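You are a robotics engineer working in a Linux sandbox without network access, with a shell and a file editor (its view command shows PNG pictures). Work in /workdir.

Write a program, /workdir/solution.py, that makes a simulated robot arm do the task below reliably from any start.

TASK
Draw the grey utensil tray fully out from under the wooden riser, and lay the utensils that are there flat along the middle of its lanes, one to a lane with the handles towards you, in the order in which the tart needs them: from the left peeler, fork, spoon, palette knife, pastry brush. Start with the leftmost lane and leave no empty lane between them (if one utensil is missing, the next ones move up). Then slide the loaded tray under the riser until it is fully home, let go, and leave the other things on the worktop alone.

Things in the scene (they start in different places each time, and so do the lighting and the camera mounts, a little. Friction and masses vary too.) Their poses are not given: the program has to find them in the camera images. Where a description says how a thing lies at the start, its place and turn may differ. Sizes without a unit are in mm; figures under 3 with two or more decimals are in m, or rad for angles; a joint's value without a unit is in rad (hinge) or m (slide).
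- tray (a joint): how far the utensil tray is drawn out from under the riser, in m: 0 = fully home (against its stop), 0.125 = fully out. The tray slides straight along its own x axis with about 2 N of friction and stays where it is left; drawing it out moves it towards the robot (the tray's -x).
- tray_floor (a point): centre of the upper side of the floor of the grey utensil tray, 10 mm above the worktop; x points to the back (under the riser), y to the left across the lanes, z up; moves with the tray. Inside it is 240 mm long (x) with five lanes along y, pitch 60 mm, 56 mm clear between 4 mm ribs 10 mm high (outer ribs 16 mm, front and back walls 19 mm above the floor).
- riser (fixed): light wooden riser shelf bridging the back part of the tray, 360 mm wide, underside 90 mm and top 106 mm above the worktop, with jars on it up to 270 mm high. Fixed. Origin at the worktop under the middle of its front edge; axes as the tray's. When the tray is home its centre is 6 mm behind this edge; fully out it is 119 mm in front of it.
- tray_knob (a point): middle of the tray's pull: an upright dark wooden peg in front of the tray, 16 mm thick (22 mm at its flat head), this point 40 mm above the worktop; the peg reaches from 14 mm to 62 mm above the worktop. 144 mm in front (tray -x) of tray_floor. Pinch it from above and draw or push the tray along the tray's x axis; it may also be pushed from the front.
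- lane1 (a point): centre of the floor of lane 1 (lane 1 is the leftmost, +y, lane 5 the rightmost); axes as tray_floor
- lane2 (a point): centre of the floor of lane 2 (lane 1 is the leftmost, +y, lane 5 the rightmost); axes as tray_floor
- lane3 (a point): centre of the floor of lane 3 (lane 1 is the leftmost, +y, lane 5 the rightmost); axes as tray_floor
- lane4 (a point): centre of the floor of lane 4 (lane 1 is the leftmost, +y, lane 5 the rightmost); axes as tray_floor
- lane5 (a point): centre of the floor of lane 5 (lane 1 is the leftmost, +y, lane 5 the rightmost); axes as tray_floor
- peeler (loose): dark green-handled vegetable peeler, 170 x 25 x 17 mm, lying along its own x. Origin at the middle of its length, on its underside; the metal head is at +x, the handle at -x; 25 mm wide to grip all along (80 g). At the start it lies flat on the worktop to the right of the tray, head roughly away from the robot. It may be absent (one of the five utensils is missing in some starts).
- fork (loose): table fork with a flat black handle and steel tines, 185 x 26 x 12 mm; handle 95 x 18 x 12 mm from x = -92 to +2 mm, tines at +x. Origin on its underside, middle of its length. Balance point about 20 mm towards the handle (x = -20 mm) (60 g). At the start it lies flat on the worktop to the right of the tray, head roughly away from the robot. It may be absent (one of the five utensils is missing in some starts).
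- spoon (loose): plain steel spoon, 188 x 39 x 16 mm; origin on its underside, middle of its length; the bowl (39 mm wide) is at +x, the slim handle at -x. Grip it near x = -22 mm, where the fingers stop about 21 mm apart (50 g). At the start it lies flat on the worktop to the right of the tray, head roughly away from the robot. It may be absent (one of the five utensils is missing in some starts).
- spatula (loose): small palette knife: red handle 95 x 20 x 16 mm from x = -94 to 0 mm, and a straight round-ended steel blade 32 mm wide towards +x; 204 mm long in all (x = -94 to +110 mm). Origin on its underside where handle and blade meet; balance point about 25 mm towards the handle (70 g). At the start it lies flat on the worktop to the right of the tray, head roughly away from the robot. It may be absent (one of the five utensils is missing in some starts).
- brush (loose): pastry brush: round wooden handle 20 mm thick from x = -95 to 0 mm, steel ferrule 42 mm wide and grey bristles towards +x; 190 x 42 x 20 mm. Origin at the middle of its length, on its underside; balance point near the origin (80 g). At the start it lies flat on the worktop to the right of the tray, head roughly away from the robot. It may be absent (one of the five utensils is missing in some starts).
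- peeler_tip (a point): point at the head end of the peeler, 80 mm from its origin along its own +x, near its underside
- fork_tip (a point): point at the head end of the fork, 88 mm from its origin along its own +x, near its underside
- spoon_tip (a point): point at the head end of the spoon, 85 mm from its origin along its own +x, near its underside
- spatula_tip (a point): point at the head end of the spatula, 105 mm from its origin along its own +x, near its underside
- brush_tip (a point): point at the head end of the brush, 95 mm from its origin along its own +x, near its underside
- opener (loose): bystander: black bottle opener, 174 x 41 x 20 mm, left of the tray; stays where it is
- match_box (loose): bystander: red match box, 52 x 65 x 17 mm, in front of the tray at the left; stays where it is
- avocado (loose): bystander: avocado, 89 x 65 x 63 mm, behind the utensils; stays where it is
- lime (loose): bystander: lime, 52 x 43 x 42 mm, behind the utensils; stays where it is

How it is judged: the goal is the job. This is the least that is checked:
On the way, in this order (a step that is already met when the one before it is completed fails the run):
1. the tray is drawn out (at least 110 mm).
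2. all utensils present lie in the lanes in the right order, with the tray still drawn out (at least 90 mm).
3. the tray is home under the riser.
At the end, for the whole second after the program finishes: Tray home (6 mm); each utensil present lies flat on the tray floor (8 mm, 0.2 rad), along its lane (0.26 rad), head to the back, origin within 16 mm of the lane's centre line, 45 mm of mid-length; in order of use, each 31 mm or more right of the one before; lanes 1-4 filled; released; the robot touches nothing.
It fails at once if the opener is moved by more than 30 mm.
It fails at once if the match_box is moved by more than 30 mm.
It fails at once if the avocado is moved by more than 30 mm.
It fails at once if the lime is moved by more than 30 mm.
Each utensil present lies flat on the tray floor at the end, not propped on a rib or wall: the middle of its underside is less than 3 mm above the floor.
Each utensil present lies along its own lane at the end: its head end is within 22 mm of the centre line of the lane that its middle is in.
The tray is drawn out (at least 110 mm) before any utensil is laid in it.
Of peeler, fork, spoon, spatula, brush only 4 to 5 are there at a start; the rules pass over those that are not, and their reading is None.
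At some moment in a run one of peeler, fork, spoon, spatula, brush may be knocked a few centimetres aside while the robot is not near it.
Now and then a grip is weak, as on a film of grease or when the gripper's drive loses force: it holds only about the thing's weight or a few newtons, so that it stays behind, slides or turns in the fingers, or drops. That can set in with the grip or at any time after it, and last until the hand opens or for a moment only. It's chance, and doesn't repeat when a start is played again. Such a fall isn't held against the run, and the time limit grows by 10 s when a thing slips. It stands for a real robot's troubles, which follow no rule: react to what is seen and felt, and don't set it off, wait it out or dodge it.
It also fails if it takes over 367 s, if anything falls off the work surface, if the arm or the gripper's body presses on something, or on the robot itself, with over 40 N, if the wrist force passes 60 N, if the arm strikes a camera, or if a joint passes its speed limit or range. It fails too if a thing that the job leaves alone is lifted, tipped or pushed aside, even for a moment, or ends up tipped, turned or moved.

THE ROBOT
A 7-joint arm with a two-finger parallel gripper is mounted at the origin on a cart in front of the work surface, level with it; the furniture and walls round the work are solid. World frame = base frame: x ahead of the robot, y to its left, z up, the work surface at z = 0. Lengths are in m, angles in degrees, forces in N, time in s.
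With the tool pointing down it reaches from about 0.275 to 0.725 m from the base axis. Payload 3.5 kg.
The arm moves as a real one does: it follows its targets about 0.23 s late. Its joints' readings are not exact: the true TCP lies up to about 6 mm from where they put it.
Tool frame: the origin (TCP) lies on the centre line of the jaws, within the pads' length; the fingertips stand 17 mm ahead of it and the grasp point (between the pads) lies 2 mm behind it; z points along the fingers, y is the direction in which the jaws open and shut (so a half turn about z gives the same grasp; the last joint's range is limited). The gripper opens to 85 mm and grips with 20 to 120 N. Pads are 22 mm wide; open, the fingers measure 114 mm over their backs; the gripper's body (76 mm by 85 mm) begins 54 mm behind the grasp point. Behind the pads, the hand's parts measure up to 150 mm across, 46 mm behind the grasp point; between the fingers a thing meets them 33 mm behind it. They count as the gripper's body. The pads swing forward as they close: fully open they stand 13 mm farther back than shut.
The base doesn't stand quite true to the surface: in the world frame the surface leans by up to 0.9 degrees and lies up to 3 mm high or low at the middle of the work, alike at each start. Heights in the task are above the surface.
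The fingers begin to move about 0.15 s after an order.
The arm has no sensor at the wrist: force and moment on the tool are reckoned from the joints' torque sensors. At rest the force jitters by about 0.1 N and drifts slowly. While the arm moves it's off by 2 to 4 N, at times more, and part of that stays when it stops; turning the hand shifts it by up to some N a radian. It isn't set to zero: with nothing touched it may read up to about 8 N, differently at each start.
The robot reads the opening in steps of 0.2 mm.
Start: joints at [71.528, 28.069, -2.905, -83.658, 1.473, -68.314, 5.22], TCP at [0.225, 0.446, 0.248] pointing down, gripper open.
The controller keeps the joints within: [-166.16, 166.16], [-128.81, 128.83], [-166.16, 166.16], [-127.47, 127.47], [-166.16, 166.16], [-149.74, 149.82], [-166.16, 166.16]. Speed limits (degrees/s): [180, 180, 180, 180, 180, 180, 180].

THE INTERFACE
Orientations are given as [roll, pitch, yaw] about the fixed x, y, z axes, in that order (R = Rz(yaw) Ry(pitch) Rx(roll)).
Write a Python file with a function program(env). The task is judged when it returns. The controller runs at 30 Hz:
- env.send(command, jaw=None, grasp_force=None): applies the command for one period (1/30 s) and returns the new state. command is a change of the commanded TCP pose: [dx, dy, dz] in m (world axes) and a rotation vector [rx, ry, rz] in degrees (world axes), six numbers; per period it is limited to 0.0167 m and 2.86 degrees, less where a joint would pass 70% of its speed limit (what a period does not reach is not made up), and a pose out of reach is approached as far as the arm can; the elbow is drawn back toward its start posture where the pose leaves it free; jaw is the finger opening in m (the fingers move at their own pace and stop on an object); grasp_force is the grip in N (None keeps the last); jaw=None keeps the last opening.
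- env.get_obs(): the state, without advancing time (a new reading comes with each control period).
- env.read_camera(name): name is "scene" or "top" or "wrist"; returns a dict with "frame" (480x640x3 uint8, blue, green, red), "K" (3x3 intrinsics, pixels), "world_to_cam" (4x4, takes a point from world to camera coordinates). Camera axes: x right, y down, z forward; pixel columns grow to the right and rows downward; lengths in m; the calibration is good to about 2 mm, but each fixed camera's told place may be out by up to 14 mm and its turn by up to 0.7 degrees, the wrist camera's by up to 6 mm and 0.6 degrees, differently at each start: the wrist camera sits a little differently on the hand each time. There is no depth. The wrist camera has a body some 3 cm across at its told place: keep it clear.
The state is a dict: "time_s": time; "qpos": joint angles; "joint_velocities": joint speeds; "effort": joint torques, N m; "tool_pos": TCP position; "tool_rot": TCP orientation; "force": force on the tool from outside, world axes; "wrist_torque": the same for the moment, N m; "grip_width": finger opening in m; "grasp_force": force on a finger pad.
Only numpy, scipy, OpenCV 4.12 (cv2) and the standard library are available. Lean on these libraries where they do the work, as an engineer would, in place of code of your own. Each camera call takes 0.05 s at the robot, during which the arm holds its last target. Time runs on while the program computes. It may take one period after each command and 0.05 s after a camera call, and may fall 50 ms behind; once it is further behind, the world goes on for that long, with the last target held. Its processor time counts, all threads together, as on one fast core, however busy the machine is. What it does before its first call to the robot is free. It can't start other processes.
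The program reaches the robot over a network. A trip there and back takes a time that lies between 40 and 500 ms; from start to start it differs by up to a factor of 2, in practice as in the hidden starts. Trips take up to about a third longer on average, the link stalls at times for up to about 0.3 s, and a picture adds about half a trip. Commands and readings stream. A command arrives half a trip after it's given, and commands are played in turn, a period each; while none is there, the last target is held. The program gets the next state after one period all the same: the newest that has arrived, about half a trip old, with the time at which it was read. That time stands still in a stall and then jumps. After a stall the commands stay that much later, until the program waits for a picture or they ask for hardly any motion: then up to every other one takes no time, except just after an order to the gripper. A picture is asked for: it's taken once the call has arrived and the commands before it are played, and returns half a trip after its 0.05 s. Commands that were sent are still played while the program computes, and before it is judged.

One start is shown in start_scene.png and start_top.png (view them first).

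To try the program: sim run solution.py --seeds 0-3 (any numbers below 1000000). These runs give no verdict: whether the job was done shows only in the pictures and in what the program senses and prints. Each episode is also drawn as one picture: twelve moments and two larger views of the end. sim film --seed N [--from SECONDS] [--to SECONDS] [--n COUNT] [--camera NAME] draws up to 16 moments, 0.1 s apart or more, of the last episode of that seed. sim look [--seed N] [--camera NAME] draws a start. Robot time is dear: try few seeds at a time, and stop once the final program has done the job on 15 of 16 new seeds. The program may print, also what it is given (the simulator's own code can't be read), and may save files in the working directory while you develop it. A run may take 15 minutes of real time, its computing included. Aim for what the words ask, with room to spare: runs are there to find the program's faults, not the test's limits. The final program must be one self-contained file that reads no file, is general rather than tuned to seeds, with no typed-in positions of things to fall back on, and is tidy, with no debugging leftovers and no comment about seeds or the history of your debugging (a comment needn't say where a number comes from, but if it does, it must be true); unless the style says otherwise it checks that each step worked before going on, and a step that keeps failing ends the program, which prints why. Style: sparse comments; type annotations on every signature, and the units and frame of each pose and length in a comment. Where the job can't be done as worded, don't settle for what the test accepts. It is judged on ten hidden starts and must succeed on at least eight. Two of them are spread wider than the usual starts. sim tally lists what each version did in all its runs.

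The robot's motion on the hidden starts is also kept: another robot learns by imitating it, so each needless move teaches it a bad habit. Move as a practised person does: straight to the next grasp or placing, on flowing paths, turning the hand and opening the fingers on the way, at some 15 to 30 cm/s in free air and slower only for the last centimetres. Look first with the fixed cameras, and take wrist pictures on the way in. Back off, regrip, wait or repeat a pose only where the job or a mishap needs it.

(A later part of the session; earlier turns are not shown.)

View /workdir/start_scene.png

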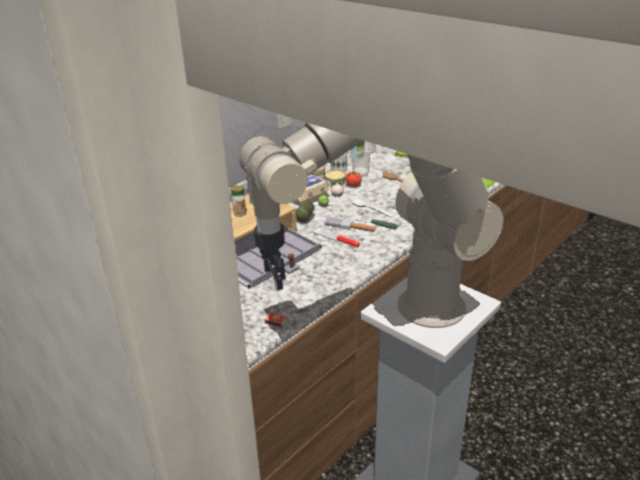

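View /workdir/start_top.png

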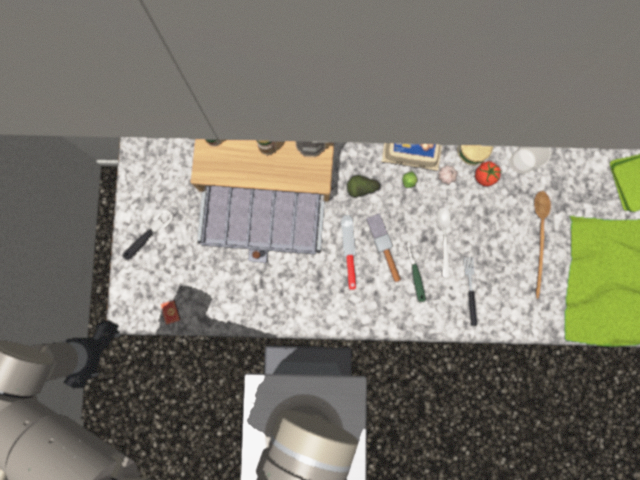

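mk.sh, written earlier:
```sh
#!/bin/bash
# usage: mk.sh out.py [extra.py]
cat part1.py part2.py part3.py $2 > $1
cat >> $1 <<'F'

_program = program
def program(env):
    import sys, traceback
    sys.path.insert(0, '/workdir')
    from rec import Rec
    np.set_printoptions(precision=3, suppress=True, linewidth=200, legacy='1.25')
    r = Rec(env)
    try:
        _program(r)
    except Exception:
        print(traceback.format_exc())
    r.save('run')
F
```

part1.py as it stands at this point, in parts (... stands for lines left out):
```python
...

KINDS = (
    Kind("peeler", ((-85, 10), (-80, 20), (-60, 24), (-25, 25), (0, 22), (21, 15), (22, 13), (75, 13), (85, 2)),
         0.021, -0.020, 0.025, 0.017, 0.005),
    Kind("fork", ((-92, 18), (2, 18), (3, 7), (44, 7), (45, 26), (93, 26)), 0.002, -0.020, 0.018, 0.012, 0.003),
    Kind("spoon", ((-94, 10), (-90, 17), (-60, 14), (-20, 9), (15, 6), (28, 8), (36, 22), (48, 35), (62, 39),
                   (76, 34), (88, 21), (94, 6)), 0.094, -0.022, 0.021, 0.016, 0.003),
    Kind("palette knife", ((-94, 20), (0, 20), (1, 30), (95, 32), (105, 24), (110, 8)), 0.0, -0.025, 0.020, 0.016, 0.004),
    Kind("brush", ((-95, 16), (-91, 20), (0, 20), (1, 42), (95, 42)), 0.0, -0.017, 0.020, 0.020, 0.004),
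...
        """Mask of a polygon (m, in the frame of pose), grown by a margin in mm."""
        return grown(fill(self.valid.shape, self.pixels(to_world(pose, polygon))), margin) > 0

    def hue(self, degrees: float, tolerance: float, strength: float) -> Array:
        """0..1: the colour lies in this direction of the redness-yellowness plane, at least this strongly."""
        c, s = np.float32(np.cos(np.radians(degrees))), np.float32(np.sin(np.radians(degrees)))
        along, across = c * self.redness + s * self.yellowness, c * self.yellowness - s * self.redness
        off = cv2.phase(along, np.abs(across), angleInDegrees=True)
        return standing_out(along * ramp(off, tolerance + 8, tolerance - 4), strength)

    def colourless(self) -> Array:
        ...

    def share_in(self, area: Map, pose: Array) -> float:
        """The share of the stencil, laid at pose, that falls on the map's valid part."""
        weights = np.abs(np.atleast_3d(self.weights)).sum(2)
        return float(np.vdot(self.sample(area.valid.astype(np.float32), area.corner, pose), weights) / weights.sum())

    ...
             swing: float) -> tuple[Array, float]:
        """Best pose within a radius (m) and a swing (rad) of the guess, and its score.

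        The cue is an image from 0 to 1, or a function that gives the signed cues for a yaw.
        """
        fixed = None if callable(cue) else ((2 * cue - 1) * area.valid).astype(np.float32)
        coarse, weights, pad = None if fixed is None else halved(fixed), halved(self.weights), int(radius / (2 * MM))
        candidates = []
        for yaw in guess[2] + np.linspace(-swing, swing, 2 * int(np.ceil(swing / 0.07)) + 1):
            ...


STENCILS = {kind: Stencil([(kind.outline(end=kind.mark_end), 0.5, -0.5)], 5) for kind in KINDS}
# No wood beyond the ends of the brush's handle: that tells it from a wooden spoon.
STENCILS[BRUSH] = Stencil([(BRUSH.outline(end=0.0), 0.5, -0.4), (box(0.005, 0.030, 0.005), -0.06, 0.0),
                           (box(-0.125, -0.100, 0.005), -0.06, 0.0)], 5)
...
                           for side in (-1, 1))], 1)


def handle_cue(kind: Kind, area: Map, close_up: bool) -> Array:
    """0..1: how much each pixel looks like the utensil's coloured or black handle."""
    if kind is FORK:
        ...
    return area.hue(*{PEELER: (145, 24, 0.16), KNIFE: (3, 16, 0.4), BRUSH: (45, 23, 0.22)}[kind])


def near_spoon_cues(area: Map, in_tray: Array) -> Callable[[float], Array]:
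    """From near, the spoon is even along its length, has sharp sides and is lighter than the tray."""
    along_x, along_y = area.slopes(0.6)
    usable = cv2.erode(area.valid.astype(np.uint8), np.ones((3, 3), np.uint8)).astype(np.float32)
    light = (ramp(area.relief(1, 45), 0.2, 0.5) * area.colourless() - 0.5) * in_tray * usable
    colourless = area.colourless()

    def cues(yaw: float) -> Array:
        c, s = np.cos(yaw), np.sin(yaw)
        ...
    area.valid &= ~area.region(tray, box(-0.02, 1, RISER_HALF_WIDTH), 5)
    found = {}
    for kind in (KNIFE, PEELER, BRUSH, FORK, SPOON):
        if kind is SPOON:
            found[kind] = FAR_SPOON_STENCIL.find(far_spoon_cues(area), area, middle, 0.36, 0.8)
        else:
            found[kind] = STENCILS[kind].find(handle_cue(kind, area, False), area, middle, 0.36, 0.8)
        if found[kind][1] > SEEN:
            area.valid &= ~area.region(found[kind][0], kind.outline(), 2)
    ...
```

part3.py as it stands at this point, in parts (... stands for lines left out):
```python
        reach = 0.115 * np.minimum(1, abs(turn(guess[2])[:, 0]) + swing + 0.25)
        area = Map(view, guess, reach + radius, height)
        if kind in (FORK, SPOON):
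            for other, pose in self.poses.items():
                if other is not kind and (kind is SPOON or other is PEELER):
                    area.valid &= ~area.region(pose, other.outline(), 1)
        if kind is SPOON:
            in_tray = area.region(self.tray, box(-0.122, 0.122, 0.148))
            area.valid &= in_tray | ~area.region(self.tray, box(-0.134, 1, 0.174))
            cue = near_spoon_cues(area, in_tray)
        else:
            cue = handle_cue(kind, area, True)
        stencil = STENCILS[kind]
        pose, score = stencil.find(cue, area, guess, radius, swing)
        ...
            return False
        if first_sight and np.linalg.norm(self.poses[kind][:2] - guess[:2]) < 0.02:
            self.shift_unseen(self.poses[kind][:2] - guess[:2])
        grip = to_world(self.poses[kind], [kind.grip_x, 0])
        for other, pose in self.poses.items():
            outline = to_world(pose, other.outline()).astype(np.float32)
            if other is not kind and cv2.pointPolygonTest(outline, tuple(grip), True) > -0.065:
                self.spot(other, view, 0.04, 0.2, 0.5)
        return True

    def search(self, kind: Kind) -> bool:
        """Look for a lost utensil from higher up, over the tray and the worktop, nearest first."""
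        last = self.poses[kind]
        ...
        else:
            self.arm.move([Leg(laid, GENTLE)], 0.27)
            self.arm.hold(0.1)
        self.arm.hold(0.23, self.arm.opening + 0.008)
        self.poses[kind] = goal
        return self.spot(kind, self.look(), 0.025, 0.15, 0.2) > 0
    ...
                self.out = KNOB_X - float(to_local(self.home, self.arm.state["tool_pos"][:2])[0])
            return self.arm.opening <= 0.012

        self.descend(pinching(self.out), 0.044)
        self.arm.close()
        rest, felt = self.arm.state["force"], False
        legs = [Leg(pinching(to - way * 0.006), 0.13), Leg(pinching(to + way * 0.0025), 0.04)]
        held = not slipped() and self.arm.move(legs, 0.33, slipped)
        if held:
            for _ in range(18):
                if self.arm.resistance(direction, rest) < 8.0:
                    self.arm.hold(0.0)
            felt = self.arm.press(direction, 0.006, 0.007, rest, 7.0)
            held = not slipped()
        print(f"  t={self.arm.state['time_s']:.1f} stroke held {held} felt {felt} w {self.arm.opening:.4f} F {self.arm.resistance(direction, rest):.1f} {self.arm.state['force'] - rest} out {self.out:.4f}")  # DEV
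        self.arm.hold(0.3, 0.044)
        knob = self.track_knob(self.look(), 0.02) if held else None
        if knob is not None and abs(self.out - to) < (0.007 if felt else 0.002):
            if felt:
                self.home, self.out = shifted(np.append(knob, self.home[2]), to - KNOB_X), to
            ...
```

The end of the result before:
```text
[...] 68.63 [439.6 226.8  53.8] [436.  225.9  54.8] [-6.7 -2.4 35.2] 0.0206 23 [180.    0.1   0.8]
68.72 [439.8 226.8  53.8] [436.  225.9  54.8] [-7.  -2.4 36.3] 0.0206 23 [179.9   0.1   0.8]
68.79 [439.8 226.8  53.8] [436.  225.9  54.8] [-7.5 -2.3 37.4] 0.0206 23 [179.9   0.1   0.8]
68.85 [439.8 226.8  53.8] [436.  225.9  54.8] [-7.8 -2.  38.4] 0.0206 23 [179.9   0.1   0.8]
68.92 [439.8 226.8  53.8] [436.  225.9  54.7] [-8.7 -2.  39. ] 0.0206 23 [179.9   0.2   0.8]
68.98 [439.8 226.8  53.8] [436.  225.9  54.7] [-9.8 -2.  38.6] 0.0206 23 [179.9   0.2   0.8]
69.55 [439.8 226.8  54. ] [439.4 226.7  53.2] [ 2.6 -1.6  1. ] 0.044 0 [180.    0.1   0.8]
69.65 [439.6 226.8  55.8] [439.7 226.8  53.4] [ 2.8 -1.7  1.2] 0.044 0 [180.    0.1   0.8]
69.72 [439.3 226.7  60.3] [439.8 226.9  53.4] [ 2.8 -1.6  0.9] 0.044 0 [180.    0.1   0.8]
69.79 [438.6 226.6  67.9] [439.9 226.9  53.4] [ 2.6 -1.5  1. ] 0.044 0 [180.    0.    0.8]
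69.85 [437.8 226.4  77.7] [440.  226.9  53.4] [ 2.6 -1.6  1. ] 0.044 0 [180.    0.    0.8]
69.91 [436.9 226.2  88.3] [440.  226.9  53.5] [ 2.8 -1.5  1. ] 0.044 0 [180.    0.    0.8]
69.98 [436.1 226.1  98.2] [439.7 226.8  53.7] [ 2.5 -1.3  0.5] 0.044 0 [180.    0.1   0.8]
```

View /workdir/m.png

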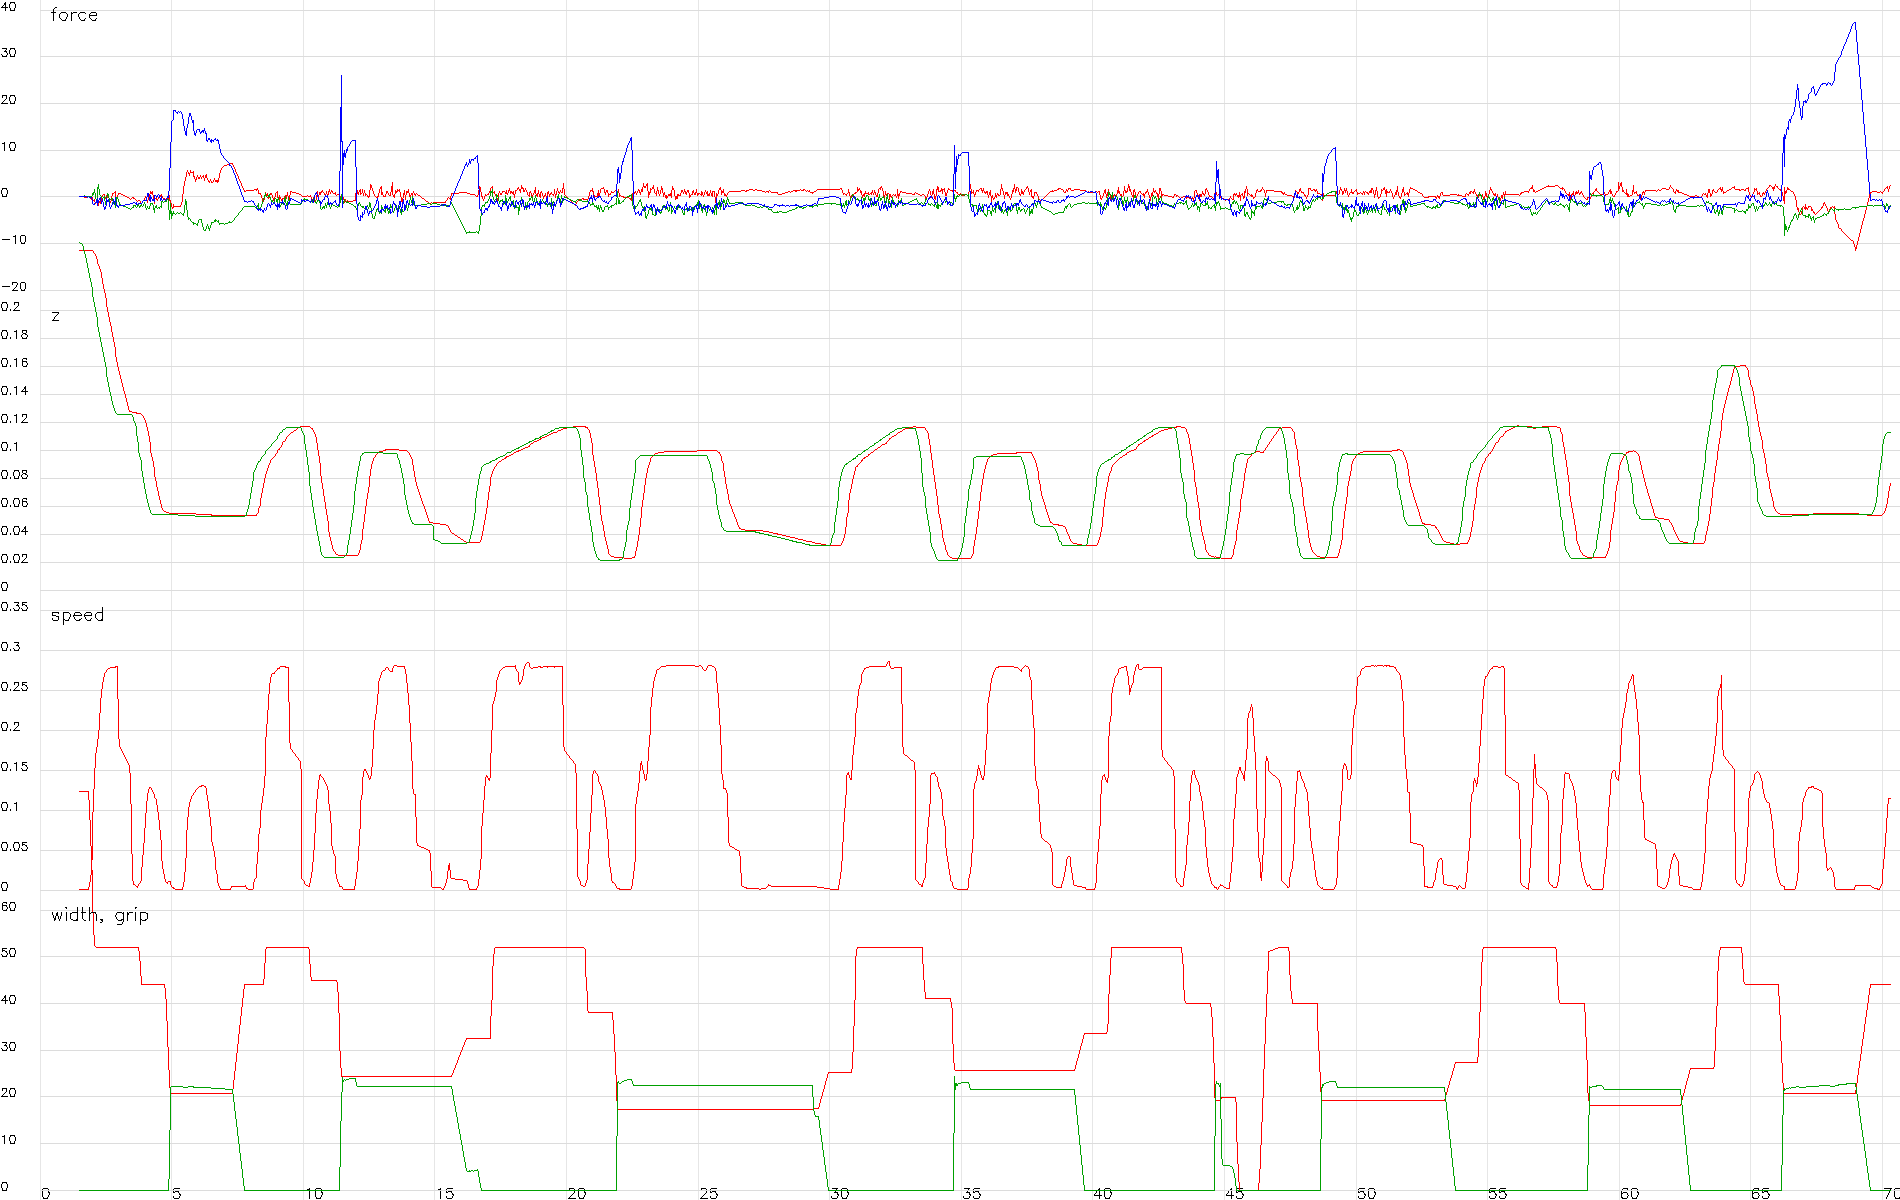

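```bash
cd /workdir; python3 - <<'E'
s=open('part1.py').read()
def rep(a,b,n=1):
    global s
    assert s.count(a)>=1,a
    s=s.replace(a,b)
rep('-0.022, 0.021, 0.016, 0.003','-0.022, 0.025, 0.016, 0.003')
rep('0.025, 0.017, 0.005','0.025, 0.017, 0.0055')
rep('''        The cue is an image from 0 to 1, or a function that gives the signed cues for a yaw.
        """
        fixed = None if callable(cue) else ((2 * cue - 1) * area.valid).astype(np.float32)
''','''        The cue is a map of evidence for (+) and against (-), or a function that gives one for a yaw.
        """
        fixed = None if callable(cue) else cue
''')
rep('''    def hue(self''','''    def evidence(self, likeness: Array) -> Array:
        """A likeness from 0 to 1 as evidence from -1 to 1; 0 where nothing is seen."""
        return ((2 * likeness - 1) * self.valid).astype(np.float32)

    def hue(self''')
rep('''        """0..1: the colour lies''','''        """Evidence that the colour lies''')
rep('return standing_out(along * ramp(off, tolerance + 8, tolerance - 4), strength)','return self.evidence(standing_out(along * ramp(off, tolerance + 8, tolerance - 4), strength))')
a=s.index('def handle_cue');b=s.index('def near_spoon_cues')
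s=s[:a]+'''def steel_in_tray(area: Map, in_tray: Array) -> Array:
    """Evidence of steel, which is lighter than the tray; 0 outside the mask of the tray."""
    return area.evidence(ramp(area.relief(1, 45), 0.2, 0.5) * area.colourless()) * in_tray


def handle_cue(kind: Kind, area: Map, in_tray: Optional[Array] = None) -> Array:
    """Evidence of the utensil's handle; the mask of the tray is given for close-ups only."""
    if kind is not FORK:
        return area.hue(*{PEELER: (145, 24, 0.16), KNIFE: (3, 16, 0.4), BRUSH: (45, 23, 0.22)}[kind])
    dark = area.level() - area.light if in_tray is None else area.relief(-1, 31) - 0.15
    black = area.evidence(standing_out(dark * area.colourless() * area.valid, 0.5))
    return cv2.merge([black, 0 * black if in_tray is None else steel_in_tray(area, in_tray)])


'''+s[b:]
rep('''    light = (ramp(area.relief(1, 45), 0.2, 0.5) * area.colourless() - 0.5) * in_tray * usable
    colourless = area.colourless()
''','''    light, colourless = steel_in_tray(area, in_tray) / 2, area.colourless()
''')
rep('handle_cue(kind, area, False)','handle_cue(kind, area)')
rep('''# No wood beyond''','''# The cues are blackness and steel.
STENCILS[FORK] = Stencil([(FORK.outline(end=0.002), (0.5, 0.0), (-0.5, 0.0)),
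                          (FORK.outline(start=0.003, end=0.060), (0.0, 0.2), (0.0, -0.2))], 5)
# No wood beyond''')
rep('(45, 26), (93, 26)','(45, 26), (60, 26), (93, 26)')
rep('''        weights = np.abs(np.atleast_3d(self.weights)).sum(2)''','''        weights = np.abs(np.atleast_3d(self.weights)[..., 0])''')
open('part1.py','w').write(s)

s=open('part3.py').read()
rep('''        if kind is SPOON:
            in_tray = area.region(self.tray, box(-0.122, 0.122, 0.148))
''','''        in_tray = area.region(self.tray, box(-0.122, 0.122, 0.148))
        if kind is SPOON:
''')
rep('handle_cue(kind, area, True)','handle_cue(kind, area, in_tray)')
rep('self.arm.opening + 0.008','self.arm.opening + 0.006')
a=s.index('        grip = to_world(self.poses[kind], [kind.grip_x, 0])');b=s.index('    def search')
s=s[:a]+'''        for other, pose in self.poses.items():
            along, across = abs(to_local(self.poses[kind], pose[:2]))
            if other is not kind and along < 0.06 and across < 0.12 and not self.spot(other, view, 0.015, 0.07, 0.5):
                self.spot(other, view, 0.1, 0.6, 0.7)
        return True

'''+s[b:]
a=s.index('        self.descend(pinching(self.out), 0.044)');b=s.index('        print(f"  t={self.arm.state[\'time_s\']:.1f} stroke')
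s=s[:a]+'''        self.descend(pinching(self.out), 0.044)
        rest, felt = self.arm.state["force"], False
        self.arm.close()
        settled = [0, 0, self.arm.state["tool_pos"][2] - self.arm.target[2], 0]
        legs = [Leg(pinching(to - way * 0.006) + settled, 0.13), Leg(pinching(to + way * 0.0035) + settled, 0.045)]
        self.arm.send(np.array(settled))
        held = not slipped() and self.arm.move(legs, 0.33, slipped)
        if held:
            for _ in range(18):
                if self.arm.resistance(direction, rest) < 8.0:
                    self.arm.hold(0.0)
            held_back = (self.arm.target[:3] - self.arm.state["tool_pos"]) @ direction
            felt = (held_back > 0.0025 and self.arm.resistance(direction, rest) > 4.0) or self.arm.press(direction, 0.005, 0.007, rest, 6.5)
            held = not slipped()
'''+s[b:]
open('part3.py','w').write(s)
E
./mk.sh dev.py; time sim run dev.py --seeds 12,0,20,24
```

```text
seed 12: ran (78.75 s, 1.37 s of it while the program computed)
  peaks (forces smoothed over 0.04 s; joint_speed as a share of its limit): {'wrist_N': 32.64, 'joint_speed': 0.29}
  printed:
    file data/run_1799225628.601.pkl
    tray [0.696 0.087 0.048] 0.0293 palet [ 0.436  0.003 -0.115] 0.78 peele [ 0.427 -0.074 -0.046] 0.71 brush [ 0.493 -0.194  0.21 ] 0.69 fork [ 0.51  -0.347 -0.087] 0.81 spoon [ 0.466 -0.453 -0.07 ] 0.95
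    The peeler lies in the tray's way; moving it aside.
      t=4.6 look 2 [-1.502  0.774  4.685]
        sight peeler d=[  3.368 -12.143] dyaw=1.3 score 0.85 share 1.00
        sight palette knife d=[ 2.656 -1.507] dyaw=-1.4 score 0.67 share 0.77
      t=6.2 peeler Grasp(along=-0.02, opening=0.045, tip=0.0055, hang=0.0055, cramped=False) width 0.0244 F [ 3.209  9.518 15.875]
        sight peeler d=[2.007 0.183] dyaw=0.0 score 0.47 share 0.57
        sight peeler d=[2.01 0.02] dyaw=0.0 score 0.57 share 0.68
    The palette knife lies in the tray's way; moving it aside.
      t=12.0 look 4 [-1.538  0.775  4.731]
        sight palette knife d=[-2.147  0.776] dyaw=1.0 score 0.84 share 1.00
      t=13.6 palette knife Grasp(along=-0.025, opening=0.04, tip=0.004, hang=0.004, cramped=False) width 0.0193 F [1.087 7.856 2.544]
        sight palette knife d=[ 1.895 -0.769] dyaw=0.0 score 0.37 share 0.46
        sight palette knife d=[2.142 1.211] dyaw=2.1 score 0.45 share 0.56
      t=21.8 look 6 [-1.542  0.775  4.754]
      knob [  4.773 -11.007] 0.78 [2.859 2.759]
      t=24.8 stroke held True felt True w 0.0206 F 8.3 [ 8.532 -4.43  -7.783] out 0.1248
      knob out 0.1257 across -0.0004 score 0.70
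      t=27.5 look 8 [-1.539  0.776  4.759]
        sight peeler d=[-2.984  0.377] dyaw=-0.6 score 0.84 share 1.00
        sight brush d=[-3.845  8.828] dyaw=0.5 score 0.79 share 0.89
      t=29.1 peeler Grasp(along=-0.02, opening=0.045, tip=0.0055, hang=0.0055, cramped=False) width 0.0244 F [2.292 7.589 0.549]
        sight peeler d=[ 2.762 -0.25 ] dyaw=0.0 score 0.48 share 0.58
        sight peeler d=[3.205 0.502] dyaw=1.6 score 0.58 share 0.69
      t=37.2 look 8 [-1.539  0.776  4.759]
        sight fork d=[69.783 24.25 ] dyaw=2.1 score 0.83 share 1.00
      t=39.0 fork Grasp(along=-0.02, opening=0.038, tip=0.003, hang=0.003, cramped=False) width 0.0173 F [1.321 6.169 0.765]
        sight fork d=[-10.287  14.148] dyaw=0.0 score 0.16 share 0.19
        sight fork d=[10.413 -0.248] dyaw=0.3 score 0.46 share 0.51
      t=47.0 look 8 [-1.539  0.776  4.759]
        sight spoon d=[-6.447  7.533] dyaw=0.8 score 0.55 share 1.00
        sight palette knife d=[0.568 1.753] dyaw=4.3 score 0.37 share 0.46
        sight palette knife d=[0.512 1.682] dyaw=4.2 score 0.37 share 0.46
      t=48.7 spoon Grasp(along=-0.022, opening=0.045, tip=0.003, hang=0.003, cramped=False) width 0.0257 F [2.34  7.772 1.146]
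        sight spoon d=[-1.243 -0.468] dyaw=0.0 score 0.51 share 0.60
        sight spoon d=[-0.336 -0.427] dyaw=0.3 score 0.50 share 0.61
      t=56.8 look 8 [-1.539  0.776  4.759]
        sight palette knife d=[-2.99  -0.773] dyaw=-2.1 score 0.85 share 1.00
      t=58.4 palette knife Grasp(along=-0.025, opening=0.04, tip=0.004, hang=0.004, cramped=False) width 0.0193 F [ 1.878  7.169 -0.403]
        sight palette knife d=[ 2.849 -0.304] dyaw=0.0 score 0.37 share 0.47
        sight palette knife d=[2.675 0.58 ] dyaw=1.9 score 0.46 share 0.57
      t=65.1 look 8 [-1.539  0.776  4.759]
        sight brush d=[-0.873  0.87 ] dyaw=-0.4 score 0.86 share 0.98
      t=66.7 brush Grasp(along=-0.017, opening=0.04, tip=0.004, hang=0.004, cramped=False) width 0.0181 F [2.39  6.787 1.09 ]
        sight brush d=[-2.28   0.057] dyaw=0.0 score 0.28 share 0.34
        sight brush d=[-2.345  1.164] dyaw=2.3 score 0.34 share 0.42
      t=72.1 look 8 [-1.539  0.776  4.759]
      knob out 0.1240 across -0.0000 score 0.66
        sight peeler d=[-1.221 -0.168] dyaw=-2.8 score 0.81 share 1.00
        sight fork d=[-0.517  1.043] dyaw=0.4 score 0.85 share 1.00
        sight spoon d=[1.584 1.107] dyaw=-0.1 score 0.57 share 0.77
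        sight palette knife d=[-2.025  0.455] dyaw=-2.2 score 0.83 share 1.00
        sight brush d=[3.59  0.804] dyaw=-2.0 score 0.86 share 0.98
      t=75.8 stroke held True felt True w 0.0206 F 9.4 [-9.487  0.755 19.087] out -0.0015
      knob out 0.0003 across 0.0001 score 0.71
    Done: peeler, fork, spoon, palette knife, brush laid in the tray, and the tray is home.
seed 0: ran (69.67 s, 1.33 s of it while the program computed)
  peaks (forces smoothed over 0.04 s; joint_speed as a share of its limit): {'wrist_N': 27.58, 'joint_speed': 0.23}
  printed:
    file data/run_1799225628.646.pkl
    tray [ 0.651  0.169 -0.123] 0.025 palet [ 0.406 -0.319 -0.215] 0.78 peele [ 0.525 -0.062  0.001] 0.73 brush [ 0.46  -0.423  0.205] 0.75 fork [ 0.441 -0.488  0.144] 0.79 spoon [ 0.546 -0.204  0.132] 0.67
      t=4.1 look 2 [ 3.74  -1.23   2.365]
      knob [-2.489  1.424] 0.74 [-7.141 -7.041]
      t=7.4 stroke held True felt True w 0.0206 F 9.5 [ 8.719 -6.983 -7.808] out 0.1254
      knob out 0.1253 across -0.0010 score 0.69
      t=10.1 look 4 [ 3.733 -1.201  2.391]
        sight peeler d=[-1.004 -3.019] dyaw=0.8 score 0.84 share 1.00
      t=11.7 peeler Grasp(along=-0.02, opening=0.045, tip=0.0055, hang=0.0055, cramped=False) width 0.0244 F [ 9.331 -1.538 -5.627]
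    The peeler did not arrive as it should; looking for it again.
      t=14.2 look 6 [ 3.735 -1.19   2.395]
        sight peeler d=[0.926 0.671] dyaw=0.1 score 0.83 share 1.00
      t=15.8 peeler Grasp(along=-0.02, opening=0.045, tip=0.0055, hang=0.0055, cramped=False) width 0.0244 F [ 9.097 -0.522  5.283]
        sight peeler d=[ 2.614 -0.258] dyaw=0.0 score 0.46 share 0.55
        sight peeler d=[3.361 0.327] dyaw=1.3 score 0.54 share 0.65
      t=24.5 look 8 [ 3.721 -1.189  2.426]
        sight fork d=[ 0.401 -3.813] dyaw=0.2 score 0.85 share 1.00
        sight brush d=[-1.637  1.742] dyaw=1.0 score 0.69 share 0.79
      t=26.2 fork Grasp(along=-0.02, opening=0.038, tip=0.003, hang=0.003, cramped=False) width 0.0173 F [ 7.915 -0.924 -4.545]
        sight fork d=[-9.47  13.756] dyaw=0.0 score 0.18 share 0.19
        sight fork d=[10.572 -0.937] dyaw=1.7 score 0.29 share 0.49
      t=35.0 look 8 [ 3.721 -1.189  2.426]
        sight spoon d=[2.044 2.306] dyaw=0.6 score 0.46 share 1.00
      t=36.7 spoon Grasp(along=-0.022, opening=0.045, tip=0.003, hang=0.003, cramped=False) width 0.0257 F [6.607 1.026 3.678]
        sight spoon d=[-0.524 -0.416] dyaw=0.0 score 0.54 share 0.61
        sight spoon d=[-0.405 -0.36 ] dyaw=0.4 score 0.55 share 0.62
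      t=44.4 look 8 [ 3.721 -1.189  2.426]
        sight palette knife d=[-1.158 -1.78 ] dyaw=-0.1 score 0.84 share 1.00
      t=46.1 palette knife Grasp(along=-0.025, opening=0.04, tip=0.004, hang=0.004, cramped=False) width 0.0193 F [ 8.693 -2.237 -1.191]
        sight palette knife d=[ 2.256 -0.437] dyaw=0.0 score 0.35 share 0.43
        sight palette knife d=[2.225 0.198] dyaw=0.9 score 0.42 share 0.52
      t=54.0 look 8 [ 3.721 -1.189  2.426]
        sight brush d=[ 0.034 -0.128] dyaw=-1.0 score 0.87 share 0.99
      t=55.7 brush Grasp(along=-0.017, opening=0.04, tip=0.004, hang=0.004, cramped=False) width 0.0181 F [ 8.664  0.882 -0.896]
        sight brush d=[-2.177  0.026] dyaw=0.0 score 0.27 share 0.31
        sight brush d=[-2.625  1.12 ] dyaw=1.9 score 0.33 share 0.39
      t=62.3 look 8 [ 3.721 -1.189  2.426]
      knob out 0.1240 across 0.0005 score 0.68
        sight peeler d=[-1.394  1.167] dyaw=-2.6 score 0.79 share 1.00
        sight fork d=[-33.503   4.929] dyaw=-0.4 score 0.86 share 0.99
        sight spoon d=[0.797 1.449] dyaw=-0.2 score 0.63 share 0.79
        sight palette knife d=[-3.135  1.354] dyaw=-1.3 score 0.82 share 1.00
        sight brush d=[3.433 1.452] dyaw=-1.7 score 0.86 share 0.99
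      t=66.6 stroke held True felt True w 0.0206 F 6.7 [-6.634  0.682 19.025] out -0.0016
      knob out -0.0002 across -0.0002 score 0.71
    Done: peeler, fork, spoon, palette knife, brush laid in the tray, and the tray is home.
seed 20: stopped at 51.61 s: the force at the wrist passed 60 N (51.61 s, 1.68 s of it while the program computed)
  peaks (forces smoothed over 0.04 s; joint_speed as a share of its limit): {'wrist_N': 61.3, 'joint_speed': 0.44}
  printed:
    file data/run_1799225628.657.pkl
    tray [0.629 0.201 0.012] 0.0149 palet [ 0.48  -0.05  -0.005] 0.80 peele [ 0.553 -0.13   0.099] 0.76 brush [ 0.639 -0.121  0.095] 0.31 fork [ 0.429 -0.405 -0.07 ] 0.54 spoon [ 0.514 -0.264  0.157] 0.75
      t=4.5 look 2 [0.244 0.205 2.97 ]
      knob [10.092 13.076] 0.83 [0.  0.7]
      t=8.1 stroke held True felt True w 0.0206 F 7.0 [  7.03   -2.232 -14.733] out 0.1271
      knob out 0.1261 across 0.0002 score 0.67
      t=11.2 look 4 [0.218 0.222 3.032]
        sight peeler d=[-5.795 -1.793] dyaw=-0.8 score 0.83 share 1.00
      t=12.8 peeler Grasp(along=-0.02, opening=0.045, tip=0.0055, hang=0.0055, cramped=False) width 0.0244 F [ 7.003 -1.409  8.603]
        sight peeler d=[ 3.005 -0.009] dyaw=0.0 score 0.48 share 0.58
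        sight peeler d=[4.628 0.431] dyaw=1.7 score 0.58 share 0.70
      t=21.3 look 6 [0.21  0.228 3.05 ]
        sight fork d=[-1.605  0.157] dyaw=-1.2 score 0.78 share 1.00
      t=23.0 fork Grasp(along=-0.02, opening=0.038, tip=0.003, hang=0.003, cramped=False) width 0.0173 F [12.379 -3.04  10.848]
        sight fork d=[ 85.048 -22.388] dyaw=0.0 score 0.41 share 0.79
        sight fork d=[-27.117  -2.263] dyaw=-1.9 score 0.67 share 0.90
      t=33.3 look 8 [0.209 0.228 3.051]
        sight spoon d=[-0.99   0.773] dyaw=-1.8 score 0.59 share 1.00
      t=35.1 spoon Grasp(along=-0.022, opening=0.045, tip=0.003, hang=0.003, cramped=False) width 0.0259 F [ 9.993 -4.568  2.095]
        sight spoon d=[-1.014 -0.827] dyaw=0.0 score 0.50 share 0.61
        sight spoon d=[-0.956 -0.621] dyaw=0.5 score 0.53 share 0.62
      t=42.1 look 8 [0.209 0.228 3.051]
        sight palette knife d=[ 5.247 -0.281] dyaw=-1.0 score 0.83 share 1.00
      t=43.9 palette knife Grasp(along=-0.025, opening=0.04, tip=0.004, hang=0.004, cramped=False) width 0.0194 F [10.591 -2.542 10.242]
        sight palette knife d=[ 2.975 -0.937] dyaw=0.0 score 0.37 share 0.46
        sight palette knife d=[2.95  0.586] dyaw=1.9 score 0.46 share 0.57
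      t=50.0 look 8 [0.209 0.228 3.051]
        sight brush d=[-53.294  50.571] dyaw=0.4 score 0.19 share 0.22
        sight brush d=[ 14.249 133.286] dyaw=-69.6 score 0.31 share 0.51
seed 24: ran (92.75 s, 3.92 s of it while the program computed)
  peaks (forces smoothed over 0.04 s; joint_speed as a share of its limit): {'wrist_N': 22.87, 'joint_speed': 0.27}
  printed:
    file data/run_1799225628.936.pkl
    tray [0.575 0.25  0.008] 0.016 palet [ 0.505 -0.236  0.062] 0.79 peele [ 0.394 -0.303  0.121] 0.71 brush [ 0.457 -0.42  -0.256] 0.74 fork [ 0.556 -0.015  0.189] 0.78 spoon [ 0.491 -0.143 -0.21 ] 0.74
      t=3.6 look 2 [-4.489  4.91  -0.924]
      knob [ 18.036 -12.007] 0.81 [-0.025  0.475]
      t=6.7 stroke held True felt True w 0.0206 F 9.5 [ 9.501 -7.495 -6.776] out 0.1238
      knob out 0.1235 across -0.0010 score 0.72
      t=10.1 look 4 [-4.505  4.942 -0.885]
        sight peeler d=[ -7.314 -10.24 ] dyaw=-0.8 score 0.85 share 1.00
      t=11.7 peeler Grasp(along=-0.02, opening=0.045, tip=0.0055, hang=0.0055, cramped=False) width 0.0244 F [ 1.836  2.446 19.091]
        sight peeler d=[22.092 -0.914] dyaw=0.0 score 0.51 share 0.83
        sight peeler d=[-1.041  2.313] dyaw=2.5 score 0.60 share 0.91
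      t=19.8 look 6 [-4.504  4.959 -0.885]
        sight fork d=[5.724 1.424] dyaw=0.1 score 0.86 share 1.00
      t=21.4 fork Grasp(along=-0.02, opening=0.038, tip=0.003, hang=0.003, cramped=False) width 0.0173 F [0.475 1.245 9.028]
        sight fork d=[  8.521 -18.808] dyaw=0.0 score 0.20 share 0.41
        sight fork d=[-0.013 -0.064] dyaw=-0.0 score 0.38 share 0.61
      t=30.7 look 8 [-4.493  4.974 -0.914]
        sight spoon d=[-3.049 -1.585] dyaw=-0.2 score 0.55 share 0.97
        sight palette knife d=[ 0.059 -0.568] dyaw=-0.5 score 0.77 share 1.00
      t=32.2 spoon Grasp(along=-0.022, opening=0.045, tip=0.003, hang=0.003, cramped=False) width 0.0261 F [1.374 2.667 9.205]
        sight spoon d=[ 2.383 -0.015] dyaw=0.0 score 0.48 share 0.65
        sight spoon d=[ 2.99 -0.02] dyaw=-0.0 score 0.41 share 0.66
      t=39.2 look 8 [-4.493  4.974 -0.914]
        sight palette knife d=[-0.475 -0.662] dyaw=0.2 score 0.84 share 1.00
      t=40.8 palette knife Grasp(along=-0.025, opening=0.04, tip=0.004, hang=0.004, cramped=False) width 0.0193 F [-0.396  1.55   1.86 ]
        sight palette knife d=[27.993 -0.77 ] dyaw=0.0 score 0.43 share 0.80
        sight palette knife d=[-0.067 -0.031] dyaw=0.0 score 0.60 share 0.88
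      t=48.8 look 8 [-4.493  4.974 -0.914]
        sight brush d=[-4.927 -3.043] dyaw=-0.4 score 0.88 share 1.00
      t=50.6 brush Grasp(along=-0.017, opening=0.04, tip=0.004, hang=0.004, cramped=False) width 0.0181 F [3.242 2.469 8.292]
        sight brush d=[-2.185 -0.334] dyaw=0.0 score 0.31 share 0.41
        sight brush d=[-2.994  0.337] dyaw=0.9 score 0.37 share 0.50
      t=57.1 look 8 [-4.493  4.974 -0.914]
      knob out 0.1230 across -0.0000 score 0.71
        sight peeler d=[-19.466  -0.505] dyaw=-4.0 score 0.81 share 1.00
        sight fork d=[  3.926 -12.345] dyaw=2.7 score 0.86 share 1.00
        sight spoon d=[2.898 1.438] dyaw=-0.4 score 0.45 share 0.71
        sight palette knife d=[-18.721   2.197] dyaw=-0.0 score 0.79 share 0.94
        sight brush d=[3.209 2.349] dyaw=-0.9 score 0.89 share 1.00
    Not lying right: fork, palette knife
      t=58.2 look 8 [-4.493  4.974 -0.914]
        sight fork d=[-0.343 -0.431] dyaw=-0.4 score 0.94 share 1.00
        sight peeler d=[ 2.805 -0.44 ] dyaw=-0.1 score 0.63 share 0.73
        sight spoon d=[-1.918 -0.298] dyaw=-0.0 score 0.62 share 0.95
        sight palette knife d=[2.1   1.294] dyaw=3.9 score 0.36 share 0.44
        sight palette knife d=[2.048 1.167] dyaw=3.9 score 0.35 share 0.44
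      t=63.3 fork Grasp(along=-0.02, opening=0.038, tip=0.023, hang=0.012999999999999998, cramped=True) width 0.0000 F [0.711 1.915 1.97 ]
    The fork did not arrive as it should; looking for it again.
      t=64.7 look 8 [-4.493  4.974 -0.914]
        sight fork d=[-0.195 -0.144] dyaw=-0.0 score 0.99 share 1.00
        sight peeler d=[ 1.282 -0.239] dyaw=-0.0 score 0.44 share 0.52
        sight spoon d=[ 0.074 -0.262] dyaw=-0.0 score 0.56 share 0.78
        sight palette knife d=[2.104 0.202] dyaw=0.0 score 0.20 share 0.28
        sight palette knife d=[ 1.787 -6.006] dyaw=-28.7 score 0.24 share 0.39
      t=70.2 fork Grasp(along=-0.02, opening=0.038, tip=0.023, hang=0.012999999999999998, cramped=True) width 0.0000 F [0.321 1.414 2.852]
    The fork did not arrive as it should; looking for it again.
      t=71.5 look 8 [-4.493  4.974 -0.914]
        sight fork d=[ 0.001 -0.087] dyaw=-0.1 score 1.01 share 1.00
        sight peeler d=[-0.939  0.062] dyaw=0.1 score 0.44 share 0.51
        sight spoon d=[-0.213  0.031] dyaw=-0.1 score 0.57 share 0.81
        sight palette knife d=[2.147 0.225] dyaw=0.2 score 0.21 share 0.28
        sight palette knife d=[ 1.926 -6.071] dyaw=-28.3 score 0.24 share 0.39
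      t=77.2 fork Grasp(along=-0.02, opening=0.038, tip=0.023, hang=0.012999999999999998, cramped=True) width 0.0000 F [0.566 0.286 2.938]
    The fork did not arrive as it should; looking for it again.
      t=78.5 look 8 [-4.493  4.974 -0.914]
        sight fork d=[0.112 0.063] dyaw=-0.0 score 1.01 share 1.00
        sight peeler d=[0.546 0.011] dyaw=0.1 score 0.44 share 0.52
        sight spoon d=[-0.057  0.117] dyaw=0.1 score 0.57 share 0.82
        sight palette knife d=[2.096 0.197] dyaw=-0.1 score 0.21 share 0.28
        sight palette knife d=[ 1.64  -5.715] dyaw=-27.0 score 0.24 share 0.38
      t=84.1 fork Grasp(along=-0.02, opening=0.038, tip=0.023, hang=0.012999999999999998, cramped=True) width 0.0000 F [1.216 1.759 2.949]
    The fork did not arrive as it should; looking for it again.
      t=85.5 look 8 [-4.493  4.974 -0.914]
        sight fork d=[-0.135 -0.039] dyaw=-0.0 score 1.01 share 1.00
        sight peeler d=[ 0.013 -0.155] dyaw=-0.5 score 0.44 share 0.52
        sight spoon d=[ 0.181 -0.133] dyaw=-0.1 score 0.56 share 0.77
        sight palette knife d=[2.132 0.23 ] dyaw=0.1 score 0.21 share 0.28
        sight palette knife d=[ 1.566 -6.404] dyaw=-29.8 score 0.25 share 0.39
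      t=91.0 fork Grasp(along=-0.02, opening=0.038, tip=0.023, hang=0.012999999999999998, cramped=True) width 0.0000 F [1.085 1.053 2.632]
    The fork did not arrive as it should; looking for it again.
    Stopped: the fork could not be laid down in 5 attempts.
seed 0 drawn, picture: /workdir/pics/film_15_0.png
seed 12 drawn, picture: /workdir/pics/film_15_12.png
seed 20 drawn, picture: /workdir/pics/film_15_20.png
seed 24 drawn, picture: /workdir/pics/film_15_24.png
4 run

real	2m51.308s
user	0m0.043s
sys	0m0.009s
```

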